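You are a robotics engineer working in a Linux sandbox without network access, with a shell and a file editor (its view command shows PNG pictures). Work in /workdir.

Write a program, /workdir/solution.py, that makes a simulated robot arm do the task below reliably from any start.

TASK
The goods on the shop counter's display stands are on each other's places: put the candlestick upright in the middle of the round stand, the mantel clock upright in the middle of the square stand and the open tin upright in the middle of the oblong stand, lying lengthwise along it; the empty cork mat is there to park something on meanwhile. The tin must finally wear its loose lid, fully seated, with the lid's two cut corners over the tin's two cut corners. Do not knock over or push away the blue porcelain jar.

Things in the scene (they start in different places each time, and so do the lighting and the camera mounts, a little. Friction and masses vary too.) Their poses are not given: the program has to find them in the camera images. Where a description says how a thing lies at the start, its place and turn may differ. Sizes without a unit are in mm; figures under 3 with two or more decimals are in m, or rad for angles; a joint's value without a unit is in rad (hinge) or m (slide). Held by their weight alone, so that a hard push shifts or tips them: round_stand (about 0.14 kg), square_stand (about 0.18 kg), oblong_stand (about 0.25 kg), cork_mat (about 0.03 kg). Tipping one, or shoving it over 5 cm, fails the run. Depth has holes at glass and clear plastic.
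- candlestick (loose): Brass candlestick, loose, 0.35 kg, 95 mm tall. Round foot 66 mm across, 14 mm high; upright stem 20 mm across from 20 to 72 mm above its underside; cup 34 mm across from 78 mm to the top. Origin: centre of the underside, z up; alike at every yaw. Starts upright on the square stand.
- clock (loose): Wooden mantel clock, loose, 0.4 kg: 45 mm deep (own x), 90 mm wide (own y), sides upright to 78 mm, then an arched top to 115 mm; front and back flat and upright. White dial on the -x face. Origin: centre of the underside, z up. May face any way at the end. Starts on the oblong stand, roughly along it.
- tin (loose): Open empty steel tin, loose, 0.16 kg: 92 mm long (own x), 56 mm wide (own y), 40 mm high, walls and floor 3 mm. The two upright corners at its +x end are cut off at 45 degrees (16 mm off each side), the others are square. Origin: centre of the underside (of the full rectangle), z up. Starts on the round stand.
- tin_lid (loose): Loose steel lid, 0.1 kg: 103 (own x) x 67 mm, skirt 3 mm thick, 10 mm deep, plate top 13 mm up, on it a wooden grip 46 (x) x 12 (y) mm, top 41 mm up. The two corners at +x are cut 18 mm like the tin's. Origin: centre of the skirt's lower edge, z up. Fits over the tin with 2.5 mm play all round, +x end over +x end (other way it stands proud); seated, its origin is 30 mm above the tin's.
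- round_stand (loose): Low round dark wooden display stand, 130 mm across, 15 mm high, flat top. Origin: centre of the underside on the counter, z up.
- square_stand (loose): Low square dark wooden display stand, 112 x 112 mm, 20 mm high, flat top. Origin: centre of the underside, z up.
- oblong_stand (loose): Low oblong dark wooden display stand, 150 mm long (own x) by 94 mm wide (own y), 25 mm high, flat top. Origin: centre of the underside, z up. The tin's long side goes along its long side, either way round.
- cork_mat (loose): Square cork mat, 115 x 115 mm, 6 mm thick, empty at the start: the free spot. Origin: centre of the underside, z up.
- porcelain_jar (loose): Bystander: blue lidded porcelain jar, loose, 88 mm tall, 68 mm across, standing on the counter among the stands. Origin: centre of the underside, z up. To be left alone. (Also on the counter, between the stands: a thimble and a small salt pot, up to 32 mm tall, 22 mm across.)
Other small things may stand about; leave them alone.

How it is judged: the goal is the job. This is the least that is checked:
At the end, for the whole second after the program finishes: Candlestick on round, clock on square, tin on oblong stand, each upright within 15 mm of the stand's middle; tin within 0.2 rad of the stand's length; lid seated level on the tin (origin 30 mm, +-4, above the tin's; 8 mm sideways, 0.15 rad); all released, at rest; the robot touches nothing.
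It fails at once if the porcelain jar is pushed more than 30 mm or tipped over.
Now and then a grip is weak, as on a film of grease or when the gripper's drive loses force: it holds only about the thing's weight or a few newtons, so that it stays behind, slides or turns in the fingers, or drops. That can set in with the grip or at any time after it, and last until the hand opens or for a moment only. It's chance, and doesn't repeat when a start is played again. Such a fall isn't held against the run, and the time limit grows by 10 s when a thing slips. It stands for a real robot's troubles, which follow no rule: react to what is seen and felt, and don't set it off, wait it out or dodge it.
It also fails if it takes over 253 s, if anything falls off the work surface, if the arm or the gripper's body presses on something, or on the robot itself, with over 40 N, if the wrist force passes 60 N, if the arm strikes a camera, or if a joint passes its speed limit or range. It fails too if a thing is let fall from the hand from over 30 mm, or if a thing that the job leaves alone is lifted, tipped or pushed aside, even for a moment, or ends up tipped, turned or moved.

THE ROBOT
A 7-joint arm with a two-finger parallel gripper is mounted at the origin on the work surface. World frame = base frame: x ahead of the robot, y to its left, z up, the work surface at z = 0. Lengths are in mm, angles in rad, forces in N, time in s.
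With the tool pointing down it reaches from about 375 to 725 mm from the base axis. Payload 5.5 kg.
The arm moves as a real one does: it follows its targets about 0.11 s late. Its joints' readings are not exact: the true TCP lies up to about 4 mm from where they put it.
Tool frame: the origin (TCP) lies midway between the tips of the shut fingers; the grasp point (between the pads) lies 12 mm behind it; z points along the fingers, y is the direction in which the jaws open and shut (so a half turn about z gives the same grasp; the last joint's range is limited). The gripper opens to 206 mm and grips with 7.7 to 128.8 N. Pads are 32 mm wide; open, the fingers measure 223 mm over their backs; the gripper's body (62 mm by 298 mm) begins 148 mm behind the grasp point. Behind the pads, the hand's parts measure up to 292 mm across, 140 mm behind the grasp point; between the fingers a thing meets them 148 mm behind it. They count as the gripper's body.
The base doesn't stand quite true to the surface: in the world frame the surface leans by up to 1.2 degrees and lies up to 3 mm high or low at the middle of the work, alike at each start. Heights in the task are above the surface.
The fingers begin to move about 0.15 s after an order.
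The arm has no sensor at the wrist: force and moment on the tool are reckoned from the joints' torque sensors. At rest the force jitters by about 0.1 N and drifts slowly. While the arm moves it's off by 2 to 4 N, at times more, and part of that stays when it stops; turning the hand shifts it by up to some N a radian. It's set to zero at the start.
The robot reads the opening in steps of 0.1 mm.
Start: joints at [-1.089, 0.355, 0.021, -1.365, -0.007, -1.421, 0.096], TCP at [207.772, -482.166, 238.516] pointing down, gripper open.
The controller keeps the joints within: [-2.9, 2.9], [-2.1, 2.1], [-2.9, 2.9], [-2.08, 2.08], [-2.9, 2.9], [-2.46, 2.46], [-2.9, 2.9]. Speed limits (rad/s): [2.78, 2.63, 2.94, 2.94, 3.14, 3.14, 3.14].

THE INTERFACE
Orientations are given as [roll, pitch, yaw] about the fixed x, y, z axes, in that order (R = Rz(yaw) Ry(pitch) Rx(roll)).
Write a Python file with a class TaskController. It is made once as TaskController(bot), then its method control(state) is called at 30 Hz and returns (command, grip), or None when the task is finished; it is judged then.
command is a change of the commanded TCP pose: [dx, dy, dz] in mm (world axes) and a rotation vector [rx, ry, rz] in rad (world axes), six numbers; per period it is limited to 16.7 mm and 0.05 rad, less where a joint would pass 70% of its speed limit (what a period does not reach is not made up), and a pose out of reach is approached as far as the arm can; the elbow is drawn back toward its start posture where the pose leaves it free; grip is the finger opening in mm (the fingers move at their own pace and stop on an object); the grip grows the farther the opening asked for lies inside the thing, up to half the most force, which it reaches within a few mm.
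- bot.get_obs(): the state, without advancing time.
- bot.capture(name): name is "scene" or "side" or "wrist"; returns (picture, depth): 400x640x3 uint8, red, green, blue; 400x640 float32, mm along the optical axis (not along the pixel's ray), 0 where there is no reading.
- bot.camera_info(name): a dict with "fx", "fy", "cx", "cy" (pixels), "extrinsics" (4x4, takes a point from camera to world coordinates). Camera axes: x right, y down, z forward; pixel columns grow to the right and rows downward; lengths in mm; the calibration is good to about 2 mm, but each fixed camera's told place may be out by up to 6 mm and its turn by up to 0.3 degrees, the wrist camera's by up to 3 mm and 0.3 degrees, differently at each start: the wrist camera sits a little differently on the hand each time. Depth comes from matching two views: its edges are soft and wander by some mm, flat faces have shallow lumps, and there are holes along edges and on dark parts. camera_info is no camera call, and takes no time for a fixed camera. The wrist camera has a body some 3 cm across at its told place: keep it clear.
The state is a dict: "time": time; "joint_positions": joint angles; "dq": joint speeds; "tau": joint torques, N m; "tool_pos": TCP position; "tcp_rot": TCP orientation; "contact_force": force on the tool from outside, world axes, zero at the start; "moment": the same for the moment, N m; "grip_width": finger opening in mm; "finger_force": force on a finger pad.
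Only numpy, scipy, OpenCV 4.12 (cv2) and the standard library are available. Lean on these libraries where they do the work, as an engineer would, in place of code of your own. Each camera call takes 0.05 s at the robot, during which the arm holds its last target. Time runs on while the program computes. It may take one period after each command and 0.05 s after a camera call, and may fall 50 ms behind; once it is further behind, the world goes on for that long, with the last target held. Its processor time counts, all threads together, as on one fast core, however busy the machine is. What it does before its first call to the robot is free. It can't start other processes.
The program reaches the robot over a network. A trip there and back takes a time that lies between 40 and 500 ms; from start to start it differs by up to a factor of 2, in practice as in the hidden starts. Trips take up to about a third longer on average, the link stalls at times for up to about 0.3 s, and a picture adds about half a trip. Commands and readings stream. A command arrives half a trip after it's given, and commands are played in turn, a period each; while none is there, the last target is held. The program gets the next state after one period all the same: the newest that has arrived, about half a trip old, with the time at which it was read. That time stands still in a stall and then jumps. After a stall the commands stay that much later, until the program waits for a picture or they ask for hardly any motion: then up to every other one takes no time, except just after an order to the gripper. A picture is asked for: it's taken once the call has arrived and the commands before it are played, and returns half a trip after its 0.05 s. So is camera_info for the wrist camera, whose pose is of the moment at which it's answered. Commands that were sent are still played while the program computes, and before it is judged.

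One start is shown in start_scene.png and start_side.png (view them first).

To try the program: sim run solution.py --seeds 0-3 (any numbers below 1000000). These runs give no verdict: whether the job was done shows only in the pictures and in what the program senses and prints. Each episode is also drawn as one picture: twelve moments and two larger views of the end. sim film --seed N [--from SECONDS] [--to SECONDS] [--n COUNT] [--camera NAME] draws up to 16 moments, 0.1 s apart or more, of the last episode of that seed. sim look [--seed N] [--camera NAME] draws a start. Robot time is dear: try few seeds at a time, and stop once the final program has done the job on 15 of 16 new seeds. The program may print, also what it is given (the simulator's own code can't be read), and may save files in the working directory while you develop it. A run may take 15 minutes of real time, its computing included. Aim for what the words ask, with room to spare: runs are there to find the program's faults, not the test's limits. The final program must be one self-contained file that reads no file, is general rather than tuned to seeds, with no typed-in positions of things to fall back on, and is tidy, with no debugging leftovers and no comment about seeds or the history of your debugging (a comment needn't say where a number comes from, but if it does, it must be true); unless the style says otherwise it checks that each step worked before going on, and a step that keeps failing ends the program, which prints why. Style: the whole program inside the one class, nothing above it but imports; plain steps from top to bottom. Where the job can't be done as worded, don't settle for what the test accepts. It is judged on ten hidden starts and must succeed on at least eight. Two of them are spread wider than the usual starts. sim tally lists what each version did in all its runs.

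View /workdir/start_scene.png

View /workdir/start_side.png

```bash
cd /workdir; ls -la; sim --help; sim run --help; sim look --help; sim film --help; nproc; python3 -c "import cv2,scipy,numpy;print(cv2.__version__,scipy.__version__,numpy.__version__)"; python3 -c "import matplotlib"
```

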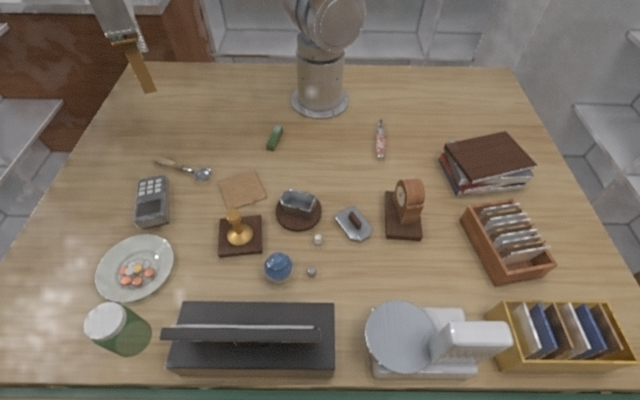

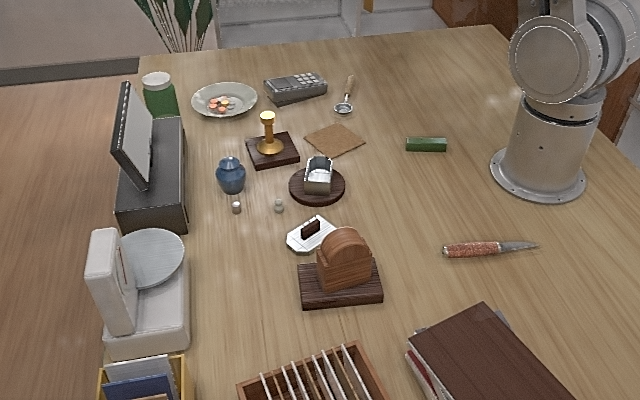

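```text
total 716
drwxr-xr-x  3 agent agent   4096 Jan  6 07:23 .
drwxr-xr-x 23 root  root    4096 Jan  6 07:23 ..
drwxr-xr-x  2 agent agent   4096 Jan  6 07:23 pics
-rw-r--r--  1 agent agent 324572 Jan  1  1970 start_scene.png
-rw-r--r--  1 agent agent 390706 Jan  1  1970 start_side.png
usage: sim [-h] {run,look,film,tally} ...

positional arguments:
  {run,look,film,tally}

options:
  -h, --help            show this help message and exit
usage: sim run [-h] [--seeds SEEDS] [--film] program

positional arguments:
  program

options:
  -h, --help     show this help message and exit
  --seeds SEEDS
  --film
usage: sim look [-h] [--seed SEED] [--camera CAMERA]

options:
  -h, --help       show this help message and exit
  --seed SEED
  --camera CAMERA
usage: sim film [-h] [--seed SEED] [--from START] [--to STOP] [--n N]
                [--camera CAMERA]

options:
  -h, --help       show this help message and exit
  --seed SEED
  --from START
  --to STOP
  --n N
  --camera CAMERA
4
4.12.0 1.16.1 2.3.5
Traceback (most recent call last):
  File "<string>", line 1, in <module>
    import matplotlib
ModuleNotFoundError: No module named 'matplotlib'
```

```bash
cd /workdir; for s in 1 2 3 4 5 6; do sim look --seed $s; done; sim look --seed 1 --camera wrist; ls pics
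```

```text
picture: /workdir/pics/look_1.png
picture: /workdir/pics/look_2.png
picture: /workdir/pics/look_3.png
picture: /workdir/pics/look_4.png
picture: /workdir/pics/look_5.png
picture: /workdir/pics/look_6.png
picture: /workdir/pics/look_7.png
look_1.png
look_2.png
look_3.png
look_4.png
look_5.png
look_6.png
look_7.png
```

```bash
cd /workdir; python3 -c "
import cv2,numpy as np
I=[cv2.imread(f'pics/look_{i}.png') for i in range(1,8)]
print([i.shape for i in I])
cv2.imwrite('m.png',np.vstack([np.hstack(I[i:i+2]) for i in (0,2,4)]))"
```

View /workdir/m.png

View /workdir/pics/look_7.png

```text
[(400, 640, 3), (400, 640, 3), (400, 640, 3), (400, 640, 3), (400, 640, 3), (400, 640, 3), (400, 640, 3)]
```

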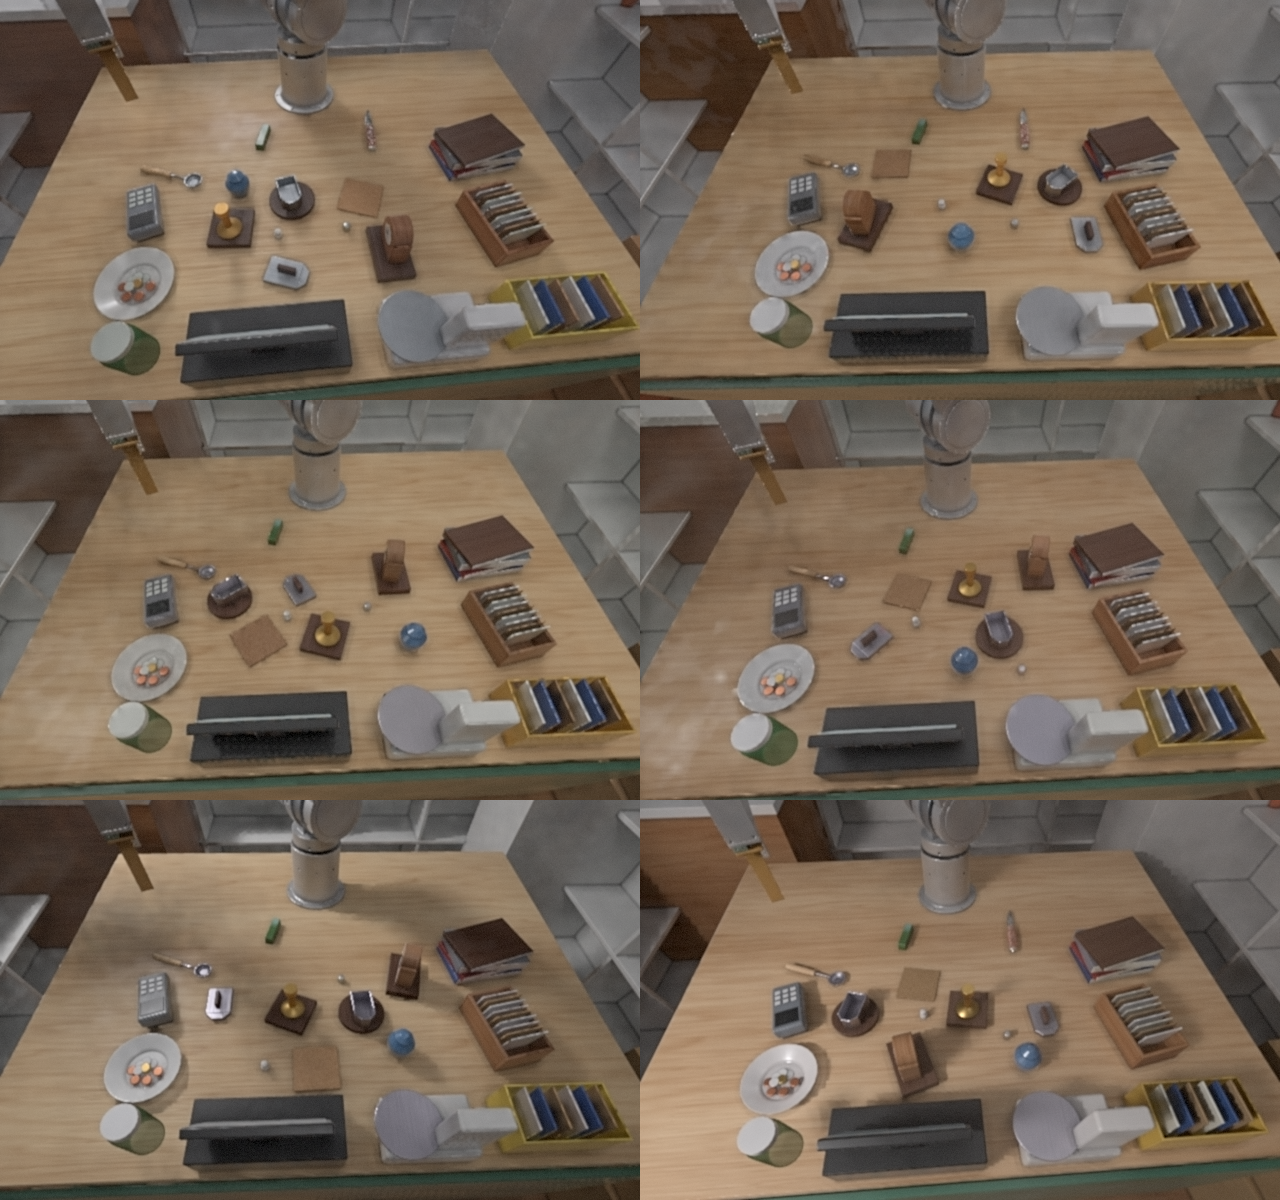

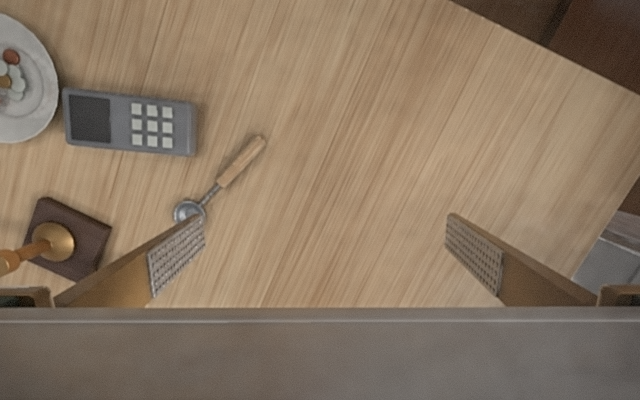

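```bash
cd /workdir; mkdir -p d; cat > probe.py <<'E'
import numpy as np, pickle, time
class TaskController:
    def __init__(s,bot):
        s.bot=bot
    def control(s,st):
        np.set_printoptions(precision=3,suppress=True)
        print(st)
        out={'st':st}
        for n in ('scene','side','wrist'):
            out[n]=s.bot.capture(n)+(s.bot.camera_info(n),)
            print(n,out[n][2], s.bot.get_obs()['time'])
        pickle.dump(out,open('d/p0.pkl','wb'))
        return None
E
sim run probe.py --seeds 1; ls d
```

```text
seed 1: ran (3.53 s)
  peaks (forces smoothed over 0.04 s; joint_speed as a share of its limit): {'wrist_N': 0.06, 'joint_speed': 0.0}
  printed:
    {'time': 0.0, 'joint_positions': array([-1.09 ,  0.355,  0.021, -1.366, -0.007, -1.421,  0.095]), 'dq': array([-0.001, -0.   ,  0.001,  0.   ,  0.   ,  0.001,  0.   ]), 'tau': array([  0.362, -73.062,  -3.339,  28.96 ,  -2.105,   0.079,   0.021]), 'tool_pos': array([ 207.632, -481.781,  238.097]), 'tcp_rot': array([-3.142,  0.001, -1.164]), 'contact_force': array([0., 0., 0.]), 'moment': array([ 0.002, -0.006,  0.002]), 'finger_force': 0.0, 'grip_width': 205.547}
    scene {'fx': 330.2035832668678, 'fy': 330.2035832668678, 'cx': 321.7094485152905, 'cy': 202.98797873671185, 'extrinsics': array([[   0.09 ,    0.808,   -0.582, 1045.218],
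           [   0.996,   -0.069,    0.058,  -32.521],
           [   0.007,   -0.585,   -0.811,  757.693],
           [   0.   ,    0.   ,    0.   ,    1.   ]])} 0.4
    side {'fx': 539.0294680655525, 'fy': 539.0294680655525, 'cx': 323.8104488503985, 'cy': 192.42707937309672, 'extrinsics': array([[ -0.985,   0.119,  -0.123, 676.628],
           [  0.171,   0.648,  -0.742, 863.176],
           [ -0.008,  -0.752,  -0.659, 804.633],
           [  0.   ,   0.   ,   0.   ,   1.   ]])} 1.0333
    wrist {'fx': 312.5928985849086, 'fy': 312.5928985849086, 'cx': 324.329390845161, 'cy': 200.05734255066326, 'extrinsics': array([[  -0.918,   -0.385,   -0.09 ,  243.034],
           [  -0.396,    0.895,    0.208, -560.026],
           [   0.   ,    0.227,   -0.974,  494.854],
           [   0.   ,    0.   ,    0.   ,    1.   ]])} 2.075
1 run
p0.pkl
```

```bash
cd /workdir; cat > lib.py <<'E'
import numpy as np, cv2, pickle
from scipy.spatial.transform import Rotation as R
np.set_printoptions(precision=3,suppress=True,linewidth=160)
def cloud(rgb,d,i):
    v,u=np.mgrid[:400,:640]
    P=np.stack([(u-i['cx'])/i['fx']*d,(v-i['cy'])/i['fy']*d,d],-1)
    T=np.array(i['extrinsics']); return P@T[:3,:3].T+T[:3,3]
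def cm(z,lo,hi,m=None):
    o=cv2.applyColorMap(np.clip((z-lo)/(hi-lo)*255,0,255).astype(np.uint8),cv2.COLORMAP_TURBO)
    if m is not None:o[~m]=0
    return o
E
python3 -c "
from lib import *
o=pickle.load(open('d/p0.pkl','rb'))
rows=[]
for n in ('scene','side','wrist'):
    rgb,d,i=o[n];P=cloud(rgb,d,i)
    rows.append(np.hstack([rgb[...,::-1],cm(P[...,2],-15,125,d>0)]))
cv2.imwrite('m.png',np.vstack(rows))
st=o['st'];T=np.eye(4);T[:3,:3]=R.from_euler('xyz',st['tcp_rot']).as_matrix();T[:3,3]=st['tool_pos']
print(np.linalg.inv(T)@o['wrist'][2]['extrinsics'])
"
```

View /workdir/m.png

```text
[[  -0.      -0.974   -0.226   85.622]
 [   1.      -0.       0.      -1.566]
 [  -0.      -0.226    0.974 -256.838]
 [   0.       0.       0.       1.   ]]
```

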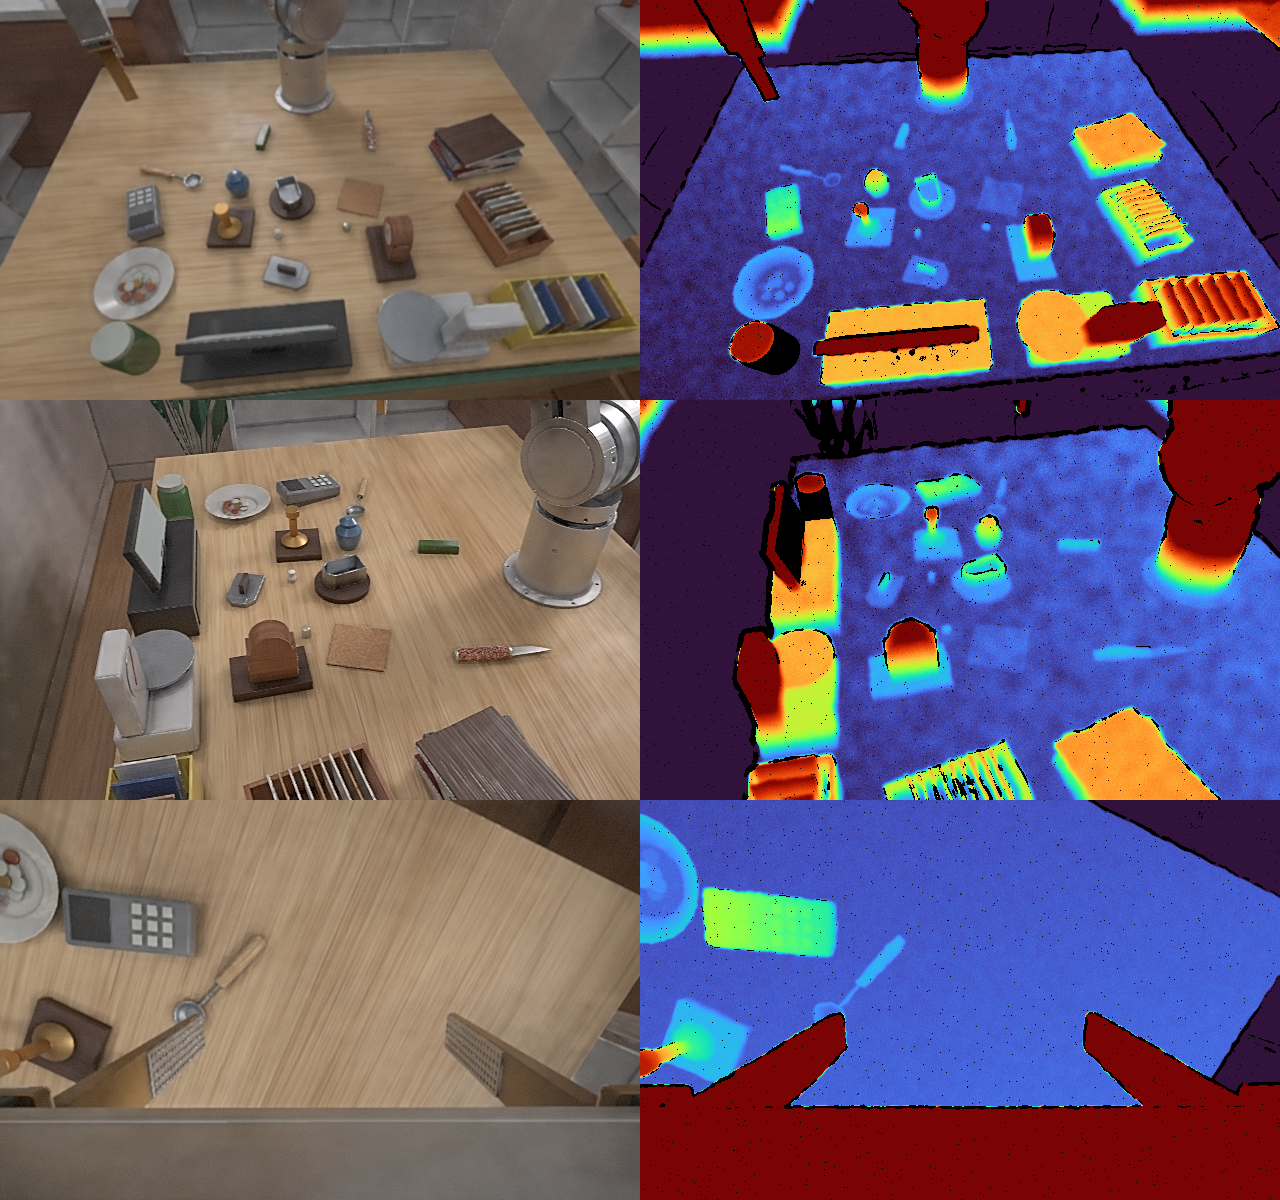

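```bash
cd /workdir; cat > probe.py <<'E'
import numpy as np, pickle, time, os
from scipy.spatial.transform import Rotation as R
class TaskController:
    def __init__(s,bot):
        s.bot=bot; s.g=s.run(); s.grip=206; s.log=[]; s.out=[]
    def control(s,st):
        s.st=st; c=next(s.g,None)
        s.log.append((st,c))
        return None if c is None else (c,s.grip)
    def move(s,p,yaw,v=250):
        r=R.from_euler('xyz',[np.pi,0,yaw]); d=np.r_[np.array(p)-s.p,(r*s.r.inv()).as_rotvec()]
        n=int(30*max(np.linalg.norm(d[:3])/v*1.57,np.linalg.norm(d[3:])*1.57/1.1,.4))
        for w in np.diff((1-np.cos(np.linspace(0,np.pi,n+1)))/2): yield d*w
        s.p=np.array(p,float);s.r=r
        for _ in range(25): yield np.zeros(6)
        print(p,yaw,s.st['time'],s.st['tool_pos'],s.st['tcp_rot'],s.st['joint_positions'],s.st['contact_force'])
    def snap(s,n):
        t=s.bot.get_obs()['time']
        s.out.append((n,)+s.bot.capture(n)+(s.bot.camera_info(n),s.st))
        print(n,t,s.bot.get_obs()['time'])
    def run(s):
        np.set_printoptions(precision=3,suppress=True,linewidth=200)
        s.p=s.st['tool_pos'];s.r=R.from_euler('xyz',s.st['tcp_rot'])
        s.snap('scene');s.snap('side')
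        for y in (-200,0,200):
            yield from s.move([500,y,260],0); s.snap('wrist')
        s.grip=100
        for x,y in [(430,240),(430,80),(430,-80),(430,-240),(560,-240),(560,-80),(560,80),(560,240)]:
            yield from s.move([x,y,160],0); s.snap('wrist')
        s.grip=0
        yield from s.move([500,0,260],0)
        yield from s.move([500,0,260],0); s.snap('wrist');s.snap('scene');s.snap('side')
        pickle.dump((s.out,s.log),open('d/s%d.pkl'%int(s.out[0][3]['fx']*1000+s.out[0][3]['extrinsics'][0][3]),'wb'))
E
sim run probe.py --seeds 1-2; ls d
```

```text
seed 1: ran (41.16 s)
  peaks (forces smoothed over 0.04 s; joint_speed as a share of its limit): {'wrist_N': 2.74, 'joint_speed': 0.24}
  printed:
    scene 0.0 0.4
    side 0.4 1.0333
    [500, -200, 260] 0 4.4417 [ 499.824 -201.44   260.609] [ 3.14  -0.001 -0.   ] [-0.468  0.329  0.251 -1.335 -0.082 -1.487 -0.222] [ 0.703  4.581 -0.948]
    wrist 4.4417 5.4
    [500, 0, 260] 0 7.4167 [499.413  -1.747 261.804] [ 3.141 -0.003 -0.004] [-0.049  0.252  0.186 -1.439 -0.047 -1.453  0.141] [0.923 3.566 0.417]
    wrist 7.4167 8.4333
    [500, 200, 260] 0 10.4917 [501.186 197.346 260.814] [ 3.138 -0.003 -0.002] [ 0.333  0.339  0.195 -1.32  -0.069 -1.487  0.525] [2.423 4.648 0.72 ]
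    wrist 10.4917 11.5
    [430, 240, 160] 0 13.1167 [430.645 238.67  160.9  ] [-3.141 -0.001 -0.003] [ 0.543  0.315  0.078 -1.639 -0.027 -1.187  0.63 ] [0.894 3.925 0.037]
    wrist 13.1167 14.1333
    [430, 80, 160] 0 15.9667 [430.528  79.59  160.332] [-3.141 -0.001 -0.001] [ 0.358  0.245 -0.084 -1.749  0.022 -1.148  0.268] [ 0.577  4.758 -1.223]
    wrist 15.9667 16.9417
    [430, -80, 160] 0 18.75 [430.295 -78.881 160.415] [-3.14  -0.002  0.002] [ 0.059  0.266 -0.168 -1.729  0.05  -1.149 -0.125] [1.75  3.175 0.238]
    wrist 18.75 19.7833
    [430, -240, 160] 0 21.6917 [ 432.179 -238.337  160.078] [-3.14  -0.002  0.004] [-0.309  0.376 -0.142 -1.574  0.059 -1.194 -0.466] [1.255 3.858 0.826]
    wrist 21.6917 22.7
    [560, -240, 160] 0 24.325 [ 559.456 -240.704  158.955] [-3.141  0.001 -0.001] [-0.337  0.581  0.014 -1.231 -0.008 -1.331 -0.323] [1.778 4.629 0.279]
    wrist 24.325 25.3167
    [560, -80, 160] 0 27.15 [560.232 -80.257 160.931] [ 3.14  -0.001  0.002] [-0.077  0.479  0.029 -1.394 -0.016 -1.268 -0.048] [1.644 2.264 0.361]
    wrist 27.15 28.1417
    [560, 80, 160] 0 29.9667 [559.988  81.372 159.947] [-3.14  -0.001  0.002] [ 0.184  0.472  0.064 -1.404 -0.029 -1.265  0.248] [1.991 4.303 0.358]
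    wrist 29.9667 31.0
    [560, 240, 160] 0 32.7917 [559.631 240.953 160.104] [-3.141 -0.     0.001] [ 0.417  0.555  0.113 -1.263 -0.061 -1.327  0.526] [0.844 3.761 0.903]
    wrist 32.7917 33.7833
    [500, 0, 260] 0 36.2917 [499.898  -1.033 260.333] [ 3.141 -0.001 -0.002] [ 0.11   0.304 -0.025 -1.381  0.007 -1.457  0.086] [0.89  5.449 0.349]
    [500, 0, 260] 0 37.5167 [500.118  -0.342 260.471] [-3.141 -0.001 -0.   ] [ 0.102  0.301 -0.012 -1.383  0.004 -1.457  0.09 ] [1.788 4.047 0.12 ]
    wrist 37.5167 38.4333
    scene 38.4333 39.0417
    side 39.0417 39.6667
seed 2: ran (48.19 s)
  peaks (forces smoothed over 0.04 s; joint_speed as a share of its limit): {'wrist_N': 2.57, 'joint_speed': 0.24}
  printed:
    scene 0.0 0.5583
    side 0.5583 1.3667
    [500, -200, 260] 0 4.7333 [ 500.104 -201.279  260.567] [ 3.138 -0.     0.002] [-0.482  0.325  0.273 -1.341 -0.09  -1.486 -0.217] [1.39  1.75  1.288]
    wrist 4.7333 6.2417
    [500, 0, 260] 0 8.35 [497.909   0.196 260.091] [3.141 0.002 0.001] [-0.056  0.251  0.2   -1.445 -0.05  -1.453  0.143] [-0.347  0.841 -0.362]
    wrist 8.35 9.7833
    [500, 200, 260] 0 11.8583 [499.844 201.218 260.2  ] [-3.14  -0.001  0.002] [ 0.327  0.337  0.208 -1.324 -0.068 -1.486  0.527] [ 0.36   0.778 -0.39 ]
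    wrist 11.8583 13.35
    [430, 240, 160] 0 15.0083 [429.051 237.892 159.432] [ 3.139  0.002 -0.002] [ 0.538  0.315  0.085 -1.643 -0.029 -1.187  0.632] [-0.606  0.971 -0.482]
    wrist 15.0083 16.4083
    [430, 80, 160] 0 18.25 [429.943  78.667 159.824] [ 3.141  0.    -0.003] [ 0.357  0.245 -0.084 -1.75   0.022 -1.148  0.269] [0.323 2.238 0.953]
    wrist 18.25 19.6167
    [430, -80, 160] 0 21.35 [431.733 -82.289 161.658] [ 3.14  -0.007 -0.005] [ 0.06   0.266 -0.176 -1.726  0.05  -1.146 -0.125] [-0.184  1.727 -0.417]
    wrist 21.35 22.9333
    [430, -240, 160] 0 24.75 [ 429.855 -240.925  160.967] [ 3.141 -0.001  0.   ] [-0.307  0.375 -0.15  -1.575  0.058 -1.194 -0.468] [-0.88  -0.117  0.202]
    wrist 24.75 26.25
    [560, -240, 160] 0 27.8 [ 562.97  -240.349  160.946] [ 3.14  -0.006  0.002] [-0.332  0.581  0.008 -1.226 -0.004 -1.329 -0.326] [0.404 1.554 1.31 ]
    wrist 27.8 29.3833
    [560, -80, 160] 0 31.2917 [559.508 -81.303 160.901] [ 3.14  -0.     0.001] [-0.078  0.479  0.029 -1.394 -0.016 -1.268 -0.049] [-0.454 -0.223 -0.337]
    wrist 31.2917 32.7
    [560, 80, 160] 0 34.4667 [560.946  82.066 160.682] [-3.139 -0.003  0.002] [ 0.184  0.47   0.065 -1.405 -0.029 -1.264  0.248] [ 0.413 -0.158 -1.104]
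    wrist 34.4667 36.1167
    [560, 240, 160] 0 37.8167 [559.691 241.086 160.098] [-3.14  -0.     0.002] [ 0.416  0.555  0.113 -1.263 -0.061 -1.326  0.526] [ 0.912 -0.692  0.803]
    wrist 37.8167 39.5667
    [500, 0, 260] 0 42.0667 [499.963  -0.803 260.205] [ 3.141 -0.001 -0.001] [ 0.11   0.304 -0.025 -1.381  0.007 -1.457  0.086] [-1.21   2.157 -1.303]
    [500, 0, 260] 0 43.3 [500.15   -0.232 260.474] [-3.141 -0.001 -0.   ] [ 0.103  0.301 -0.014 -1.383  0.004 -1.457  0.089] [-0.861  0.655 -0.278]
    wrist 43.3 44.7917
    scene 44.7917 45.6917
    side 45.6917 46.5833
seed 1 drawn, picture: /workdir/pics/film_3_1.png
seed 2 drawn, picture: /workdir/pics/film_3_2.png
2 run
p0.pkl
s331248.pkl
s331265.pkl
```

```bash
cd /workdir; cat >> lib.py <<'E'
def TT(st):
    T=np.eye(4);T[:3,:3]=R.from_euler('xyz',st['tcp_rot']).as_matrix();T[:3,3]=st['tool_pos'];return T
def plot(series,fn,W=1400,H=260):
    rows=[]
    for name,t,Y in series:
        Y=np.array(Y).reshape(len(t),-1);im=np.full((H,W,3),255,np.uint8);lo,hi=Y.min(),Y.max()+1e-9;t=np.array(t)
        for k in range(int(t[0])+1,int(t[-1])+1):
            x=int((k-t[0])/(t[-1]-t[0])*(W-1));cv2.line(im,(x,0),(x,H),(225,225,225));cv2.putText(im,str(k),(x,H-3),0,.35,(0,0,0))
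        for j in range(Y.shape[1]):
            p=np.c_[(t-t[0])/(t[-1]-t[0])*(W-1),H-12-(Y[:,j]-lo)/(hi-lo)*(H-30)].astype(np.int32)
            cv2.polylines(im,[p],False,[(0,0,255),(0,160,0),(255,0,0),(0,0,0)][j%4])
        cv2.putText(im,f'{name} {lo:.3f}..{hi:.3f}',(5,12),0,.45,(0,0,0));rows.append(im)
    cv2.imwrite(fn,np.vstack(rows))
E
python3 -c "
from lib import *
for f in ('s331248','s331265'):
  out,log=pickle.load(open('d/%s.pkl'%f,'rb'))
  for n,rgb,d,i,st in out:
    if n=='wrist':
      X=np.linalg.inv(TT(st))@i['extrinsics'];P=cloud(rgb,d,i)[:200][d[:200]>0];P=P[abs(P[:,2])<15]
      for k in (5,3,1.5,1.5):
        A=np.c_[P[:,:2]-[550,0],np.ones(len(P))];c=np.linalg.lstsq(A,P[:,2],rcond=None)[0];r=A@c-P[:,2];P=P[abs(r)<k]
      print(X[:3,3],R.from_matrix(X[:3,:3]).as_rotvec()*1000,c*[1000,1000,1],r.std())
log=log[:-1]
t=np.array([s['time'] for s,c in log]);p=np.array([s['tool_pos'] for s,c in log]);cp=p[0]+np.cumsum([c[:3] for s,c in log],0)
m=(t>17)&(t<47)
plot([('p',t[m],p[m]),('err',t[m],np.clip(p-cp,-5,5)[m]),('F',t[m],np.array([s['contact_force'] for s,c in log])[m]),('w',t[m],np.array([s['grip_width'] for s,c in log])[m])],'m.png')
out,log=pickle.load(open('d/s331248.pkl','rb'))
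cv2.imwrite('m2.png',np.vstack([np.hstack([o[1][...,::-1],cm(cloud(*o[1:4])[...,2],-5,75,o[2]>0)]) for o in [out[k] for k in (3,7,10,13)]]))
"
```

View /workdir/m.png

View /workdir/m2.png

```text
[  85.895   -2.151 -256.68 ] [-177.405 -179.44  1563.222] [-12.692   6.648  -1.598] 0.740811215236319
[  86.873   -3.102 -255.348] [-180.039 -179.668 1559.738] [-14.081   4.615  -2.772] 0.7397798657159291
[  85.15    -3.265 -256.293] [-178.323 -182.045 1560.7  ] [-15.371   3.145  -3.436] 0.7369448304501413
[  85.215   -2.811 -256.455] [-179.266 -178.057 1560.341] [-17.511   0.41   -5.025] 0.7027712591020626
[  85.159   -1.706 -256.997] [-178.959 -178.029 1563.05 ] [-15.304   3.603  -3.698] 0.7010228776496803
[  85.978   -0.259 -256.552] [-181.037 -178.581 1565.617] [-13.811   5.089  -2.86 ] 0.7050654685617714
[  83.611    0.196 -257.042] [-181.032 -179.238 1567.284] [-12.067   6.669  -1.477] 0.7054074723617607
[  85.759   -2.048 -258.421] [-177.507 -176.68  1562.82 ] [-12.21    7.162  -1.349] 0.6992987227355867
[  85.626   -0.793 -256.715] [-177.306 -179.702 1565.333] [-13.72    5.812  -2.386] 0.7019163899029641
[  85.732   -0.048 -257.385] [-180.255 -176.255 1565.217] [-15.108   5.19   -3.167] 0.7065429585268536
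[  85.867   -0.279 -257.12 ] [-179.597 -177.182 1565.062] [-16.86    4.384  -3.994] 0.7020329874926303
[  85.569   -1.551 -256.769] [-179.126 -178.496 1563.485] [-14.413   5.065  -2.86 ] 0.7389843180856663
[  85.464   -1.338 -256.788] [-175.841 -180.315 1565.674] [-11.364   2.964  -5.62 ] 0.7421301453332918
[  87.241   -0.852 -257.47 ] [-176.384 -176.267 1564.863] [-12.754   1.404  -6.087] 0.7403617817903844
[  85.909   -0.185 -257.065] [-179.756 -177.372 1565.645] [-14.117  -0.108  -6.153] 0.7416772166853315
[  85.901   -2.926 -258.263] [-174.483 -177.206 1561.041] [-16.541  -2.901  -7.186] 0.700433329894632
[  85.438   -2.703 -257.707] [-177.301 -177.149 1560.909] [-12.514   1.204  -5.653] 0.7000801395280295
[  85.612   -3.518 -255.031] [-183.099 -183.708 1558.559] [-10.327   1.695  -4.987] 0.7022281594590483
[  85.823   -1.899 -256.179] [-178.525 -180.763 1563.393] [-9.07   2.407 -4.405] 0.7037506055199749
[  84.007   -1.124 -255.845] [-181.634 -183.541 1564.624] [-10.839   3.602  -5.125] 0.6923821682506535
[  85.977   -1.987 -256.757] [-176.589 -179.145 1564.375] [-12.581   2.805  -5.544] 0.7037660826646931
[  85.456    0.266 -256.365] [-183.039 -178.157 1565.813] [-13.752   2.396  -5.92 ] 0.7064087629006722
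[  85.801   -0.225 -257.088] [-179.879 -177.3   1565.311] [-15.742   1.392  -6.257] 0.7065410705000718
[  85.559   -1.529 -256.746] [-179.386 -178.374 1563.469] [-12.951   1.777  -6.24 ] 0.7395236577441237
```

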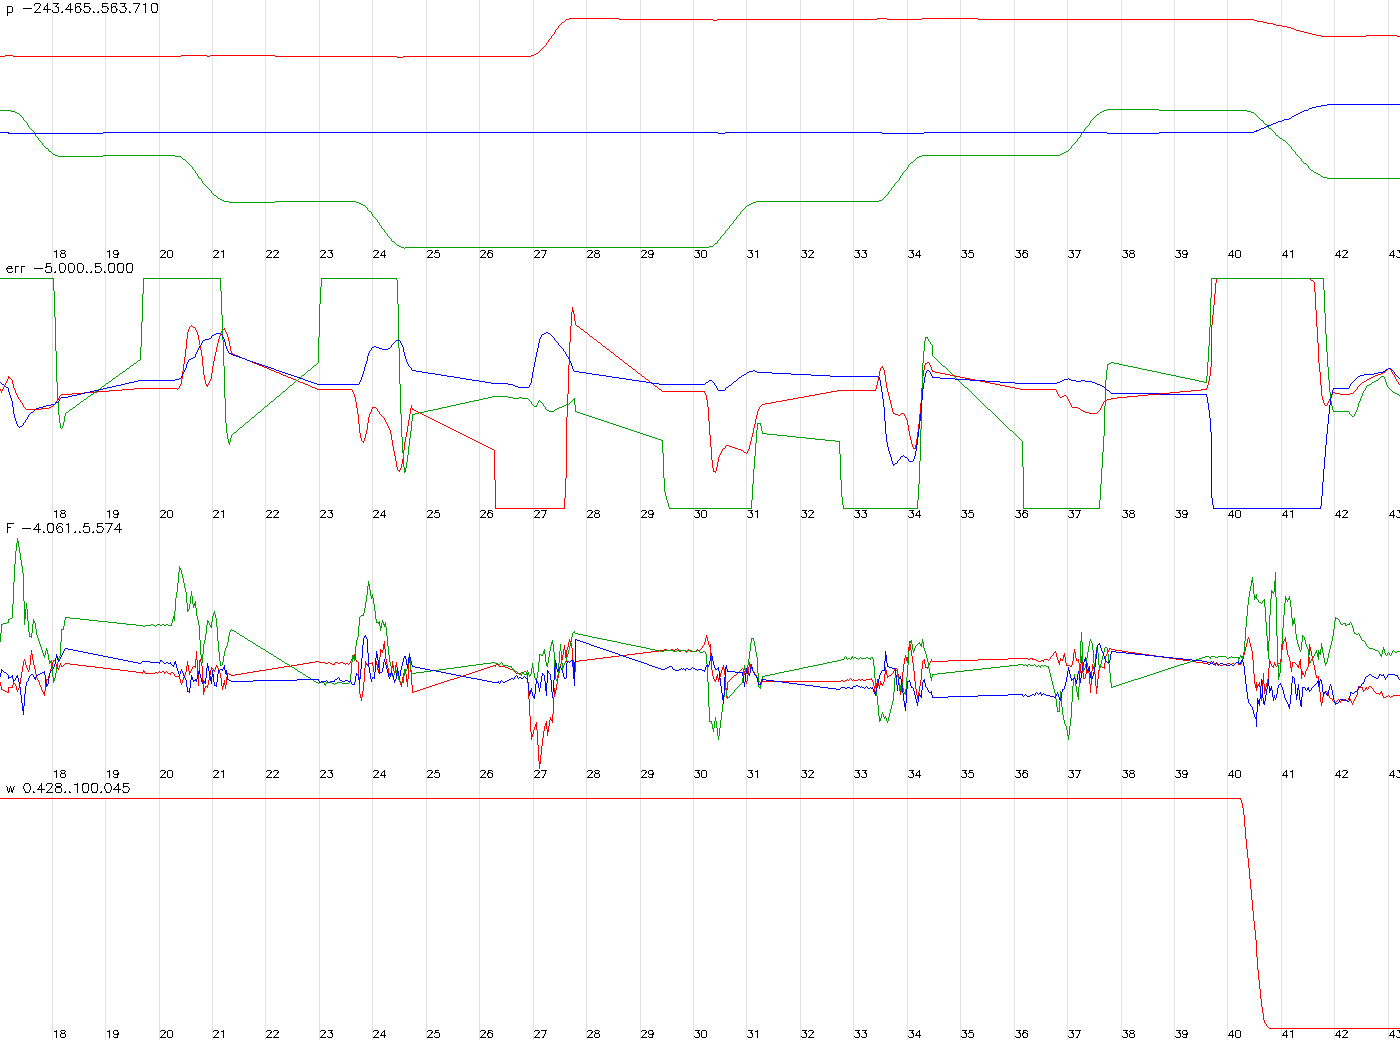

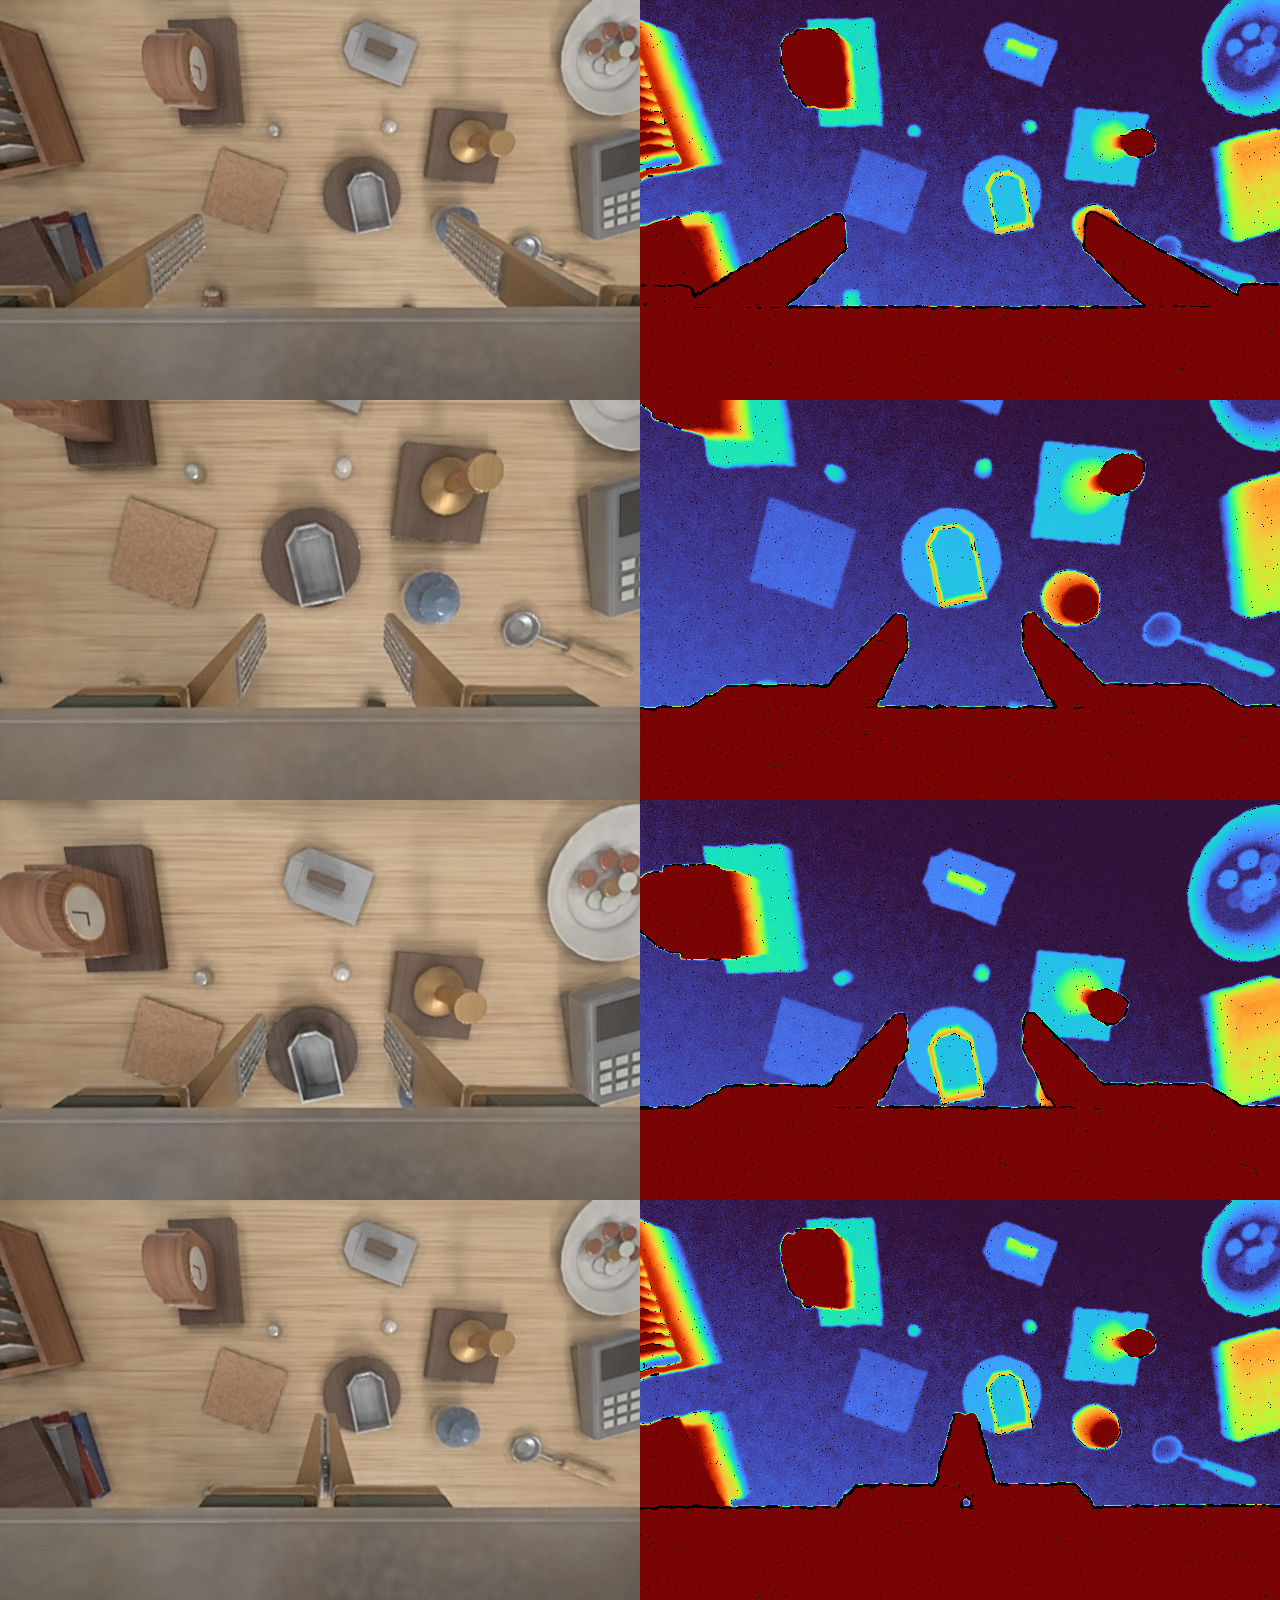

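```bash
cd /workdir; python3 -c "
from lib import *
ims=[]
for f in ('s331248','s331265'):
  out,log=pickle.load(open('d/%s.pkl'%f,'rb'))
  H=np.full((400,600),-20.)
  for n,rgb,d,i,st in out[:2]:
    P=cloud(rgb,d,i)[d>0];P[:,2]+=0.013*(P[:,0]-550)+3
    a=((P[:,0]-250)/2).astype(int);b=((P[:,1]+600)/2).astype(int);m=(a>=0)&(a<400)&(b>=0)&(b<600)
    np.maximum.at(H,(a[m],b[m]),P[m,2])
  H=cv2.dilate(H,np.ones((2,2)))
  for z in (60,100,150,200,250,300,350):
    a,b=np.nonzero(H[225:]>z); print(z,(a.min()+225)*2+250 if len(a) else None,end='; ')
  print(H[225:].max())
  im=cm(H,0,300,H>-20)
  for x in range(300,1050,100):cv2.putText(im,str(x),(0,(x-250)//2),0,.4,(255,255,255));cv2.line(im,(0,(x-250)//2),(600,(x-250)//2),(90,90,90))
  ims.append(im)
  n,rgb,d,i,st=out[2]
  X=np.linalg.inv(TT(out[13][4]))@out[13][3]['extrinsics']
  P=cloud(rgb,d,dict(i,extrinsics=X));m=(d>0)&(P[...,2]<20);Q=P[m];C=rgb[m]
  im=np.zeros((400,600,3),np.uint8)
  for q,c in zip(Q,C):
    if q[2]>-190:
      im[int(q[2]*2+385)%400,int(q[1]*1.5+225)%600]=c[::-1]
      if 95<abs(q[1])<125 : im[int(q[2]*2+385)%400,int(q[0]*2+520)%600]=c[::-1]
  ims.append(im)
  for z in range(-130,10,10):
    q=Q[(abs(Q[:,2]-z)<5)&(Q[:,1]>90)&(Q[:,1]<130)]
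    if len(q):print(z,len(q),np.percentile(q[:,0],[5,95]),np.percentile(q[:,1],[10,50,90]))
cv2.imwrite('m.png',np.vstack([np.hstack(ims[:2]),np.hstack(ims[2:])]))
"
```

View /workdir/m.png

```text
60 700; 100 700; 150 864; 200 878; 250 None; 300 None; 350 None; 222.49831462508763
-130 573 [ 6.587 15.992] [103.524 104.698 111.787]
-120 609 [ 1.889 15.711] [103.459 104.244 110.578]
-110 666 [-3.71  15.661] [103.448 104.214 108.926]
-100 656 [-9.531 15.724] [103.461 104.112 107.81 ]
-90 733 [-12.48   15.236] [102.704 104.083 106.791]
-80 580 [-12.133  15.528] [101.124 101.977 107.102]
-70 464 [-12.305  15.297] [101.272 101.961 106.42 ]
-60 398 [-12.497  15.424] [100.992 101.786 106.47 ]
-50 321 [-12.545  15.048] [100.621 101.62  105.963]
-40 268 [-13.849  14.946] [101.512 102.349 105.919]
-30 273 [-12.024  14.816] [101.532 102.189 105.92 ]
-20 239 [-12.385  14.635] [101.108 101.784 105.167]
-10 165 [-14.821  15.102] [101.143 101.802 106.057]
0 40 [-18.677  14.575] [102.804 104.579 112.111]
60 700; 100 798; 150 862; 200 876; 250 None; 300 None; 350 None; 224.4260995352628
-130 582 [ 5.812 14.25 ] [106.506 107.728 114.808]
-120 639 [ 0.618 14.213] [106.445 107.408 113.392]
-110 654 [-5.835 14.287] [106.582 107.304 111.415]
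-100 693 [-11.099  14.255] [106.529 107.311 110.958]
-90 664 [-14.208  14.109] [106.434 107.129 109.522]
-80 685 [-14.242  13.909] [104.314 105.25  108.782]
-70 453 [-14.376  13.516] [104.048 105.073 109.697]
-60 404 [-13.856  13.7  ] [104.101 104.903 109.557]
-50 339 [-13.931  13.766] [104.194 105.033 110.174]
-40 316 [-15.699  13.684] [104.416 105.344 109.781]
-30 254 [-13.401  13.45 ] [104.299 105.22  108.056]
-20 236 [-16.499  13.274] [104.383 105.237 109.267]
-10 180 [-14.391  12.736] [104.441 105.066 108.67 ]
0 51 [-25.447  11.902] [105.302 106.727 117.833]
```

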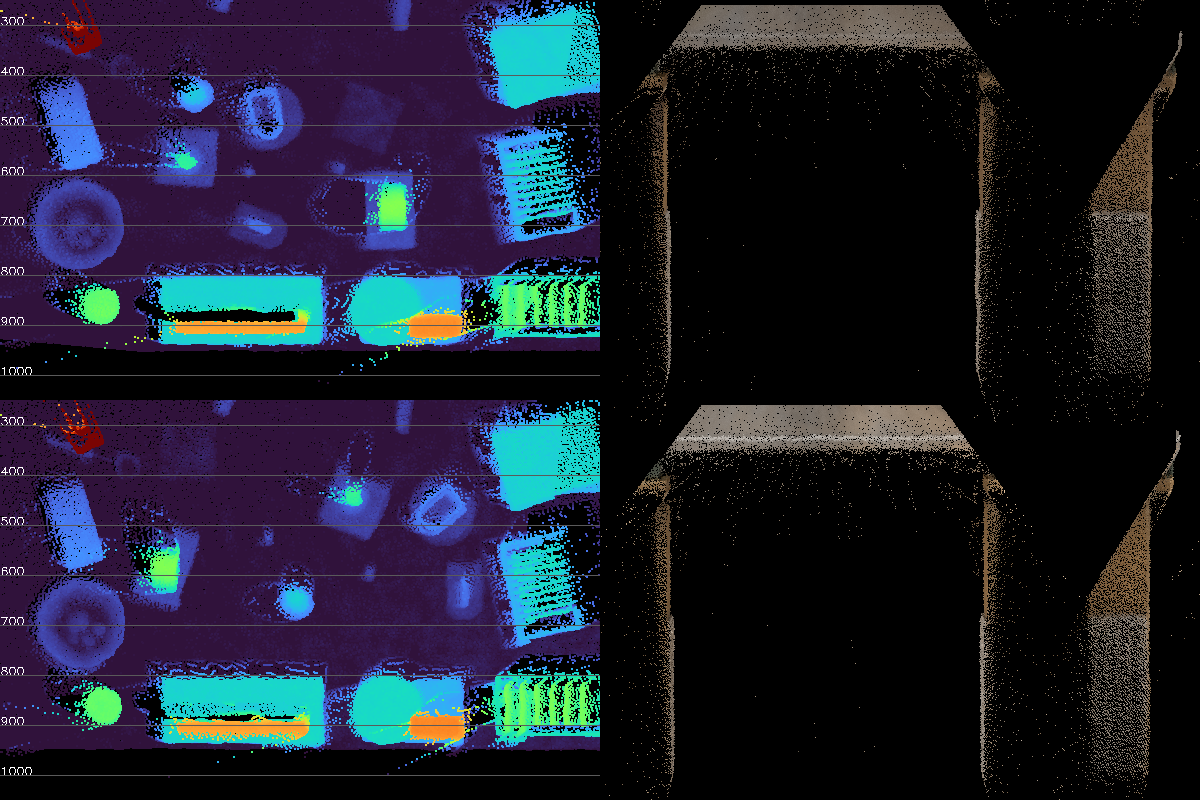

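```bash
cd /workdir; python3 -c "
from lib import *
out,log=pickle.load(open('d/s331248.pkl','rb'))
Ps=[]
for o in out[5:13]:
  P=cloud(*o[1:4]);P[...,2]+=0.014*(P[...,0]-550)-0.005*P[...,1]+2.8
  g=cv2.morphologyEx(o[2],cv2.MORPH_GRADIENT,np.ones((3,3)))
  Ps.append(P[(o[2]>0)&(g<14)&(P[...,2]<150)])
P=np.vstack(Ps)
im=np.zeros((620,1300,3),np.uint8)
def ctr(c,r,z):
  q=P[(np.hypot(*(P[:,:2]-c).T)<r)&(P[:,2]>z)];return q[:,:2].mean(0),q
c,q=ctr([570,-230],50,108);q=P[np.hypot(*(P[:,:2]-c).T)<45]
im[(600-q[:,2]*4).astype(int).clip(0,619),(np.hypot(*(q[:,:2]-c).T)*4).astype(int)]=255
c,q=ctr([665,185],70,110);w,V=np.linalg.eigh(np.cov(q[:,:2].T));q=P[np.hypot(*(P[:,:2]-c).T)<60];u=(q[:,:2]-c)@V
m=abs(u[:,0])<18
im[(600-q[m,2]*4).astype(int).clip(0,619),(u[m,1]*4+500).astype(int)]=255
im[(600-q[:,2]*4).astype(int).clip(0,619),(u[:,0]*4+1000).astype(int)]=255
im[::40]|=60;im[:,20::40]|=60
o=out[7];d=o[2]
np.set_printoptions(precision=0)
print(d[150:156,283:300]);print(d[70:75,492:512]);o=out[10];print(o[2][84:88,360:380])
cv2.imwrite('m.png',im)
"
```

View /workdir/m.png

```text
[[400. 400. 398. 387. 370. 364. 364. 370. 380. 388. 396. 397. 396. 397. 398. 397. 396.]
 [402. 400. 397. 385. 370. 364. 365. 371. 380.   0. 395. 397. 397. 398. 398. 398. 399.]
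 [400. 401. 397. 388. 372. 365. 365. 370. 380. 388. 395. 398. 398. 398. 398. 398. 398.]
 [  0. 401. 399. 394. 379. 370. 366. 371. 380. 389. 395. 399. 398. 398. 397. 398. 397.]
 [401. 403. 401. 396. 385. 370. 364. 368. 379. 387. 395. 398. 398. 399. 398. 399. 399.]
 [402. 402. 401. 398. 388. 370. 364. 366. 377. 385. 392. 398. 399. 399. 398. 397. 398.]]
[[287. 289. 288. 286. 288. 287. 289. 287. 288. 289. 299.   0.   0. 393. 395. 396. 396. 394. 395. 394.]
 [287. 287. 289. 287. 288. 289. 288. 288. 289. 289. 301.   0.   0. 393. 396. 395. 395. 395. 394. 396.]
 [287. 288. 289. 288. 288. 288. 287. 288. 286. 288. 300. 339. 379. 393. 396. 397. 396. 395. 396. 396.]
 [287. 289. 289. 287. 287. 288. 288. 288. 288. 289. 301. 337. 376. 394. 395. 396. 394. 396. 397. 396.]
 [289. 289. 289. 289. 288. 289. 288. 289. 288. 290. 306.   0. 378. 394. 397. 396. 397. 396. 396. 395.]]
[[387. 388. 388. 388. 388. 389. 387. 387. 388. 388. 392. 396. 398. 399. 400. 400. 400. 400. 400. 401.]
 [388. 388. 389. 388. 388. 387. 388. 388. 389. 391. 392. 398. 401. 399. 400. 401. 401. 402. 400. 399.]
 [388. 388. 387. 388. 388. 387. 387. 389. 390. 391. 394. 399. 400. 399. 399. 401. 402. 400. 400. 401.]
 [387. 390. 390. 389. 389. 390. 388. 389. 392. 394. 398. 400. 400. 402. 401. 401. 399. 400. 402. 400.]]
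```

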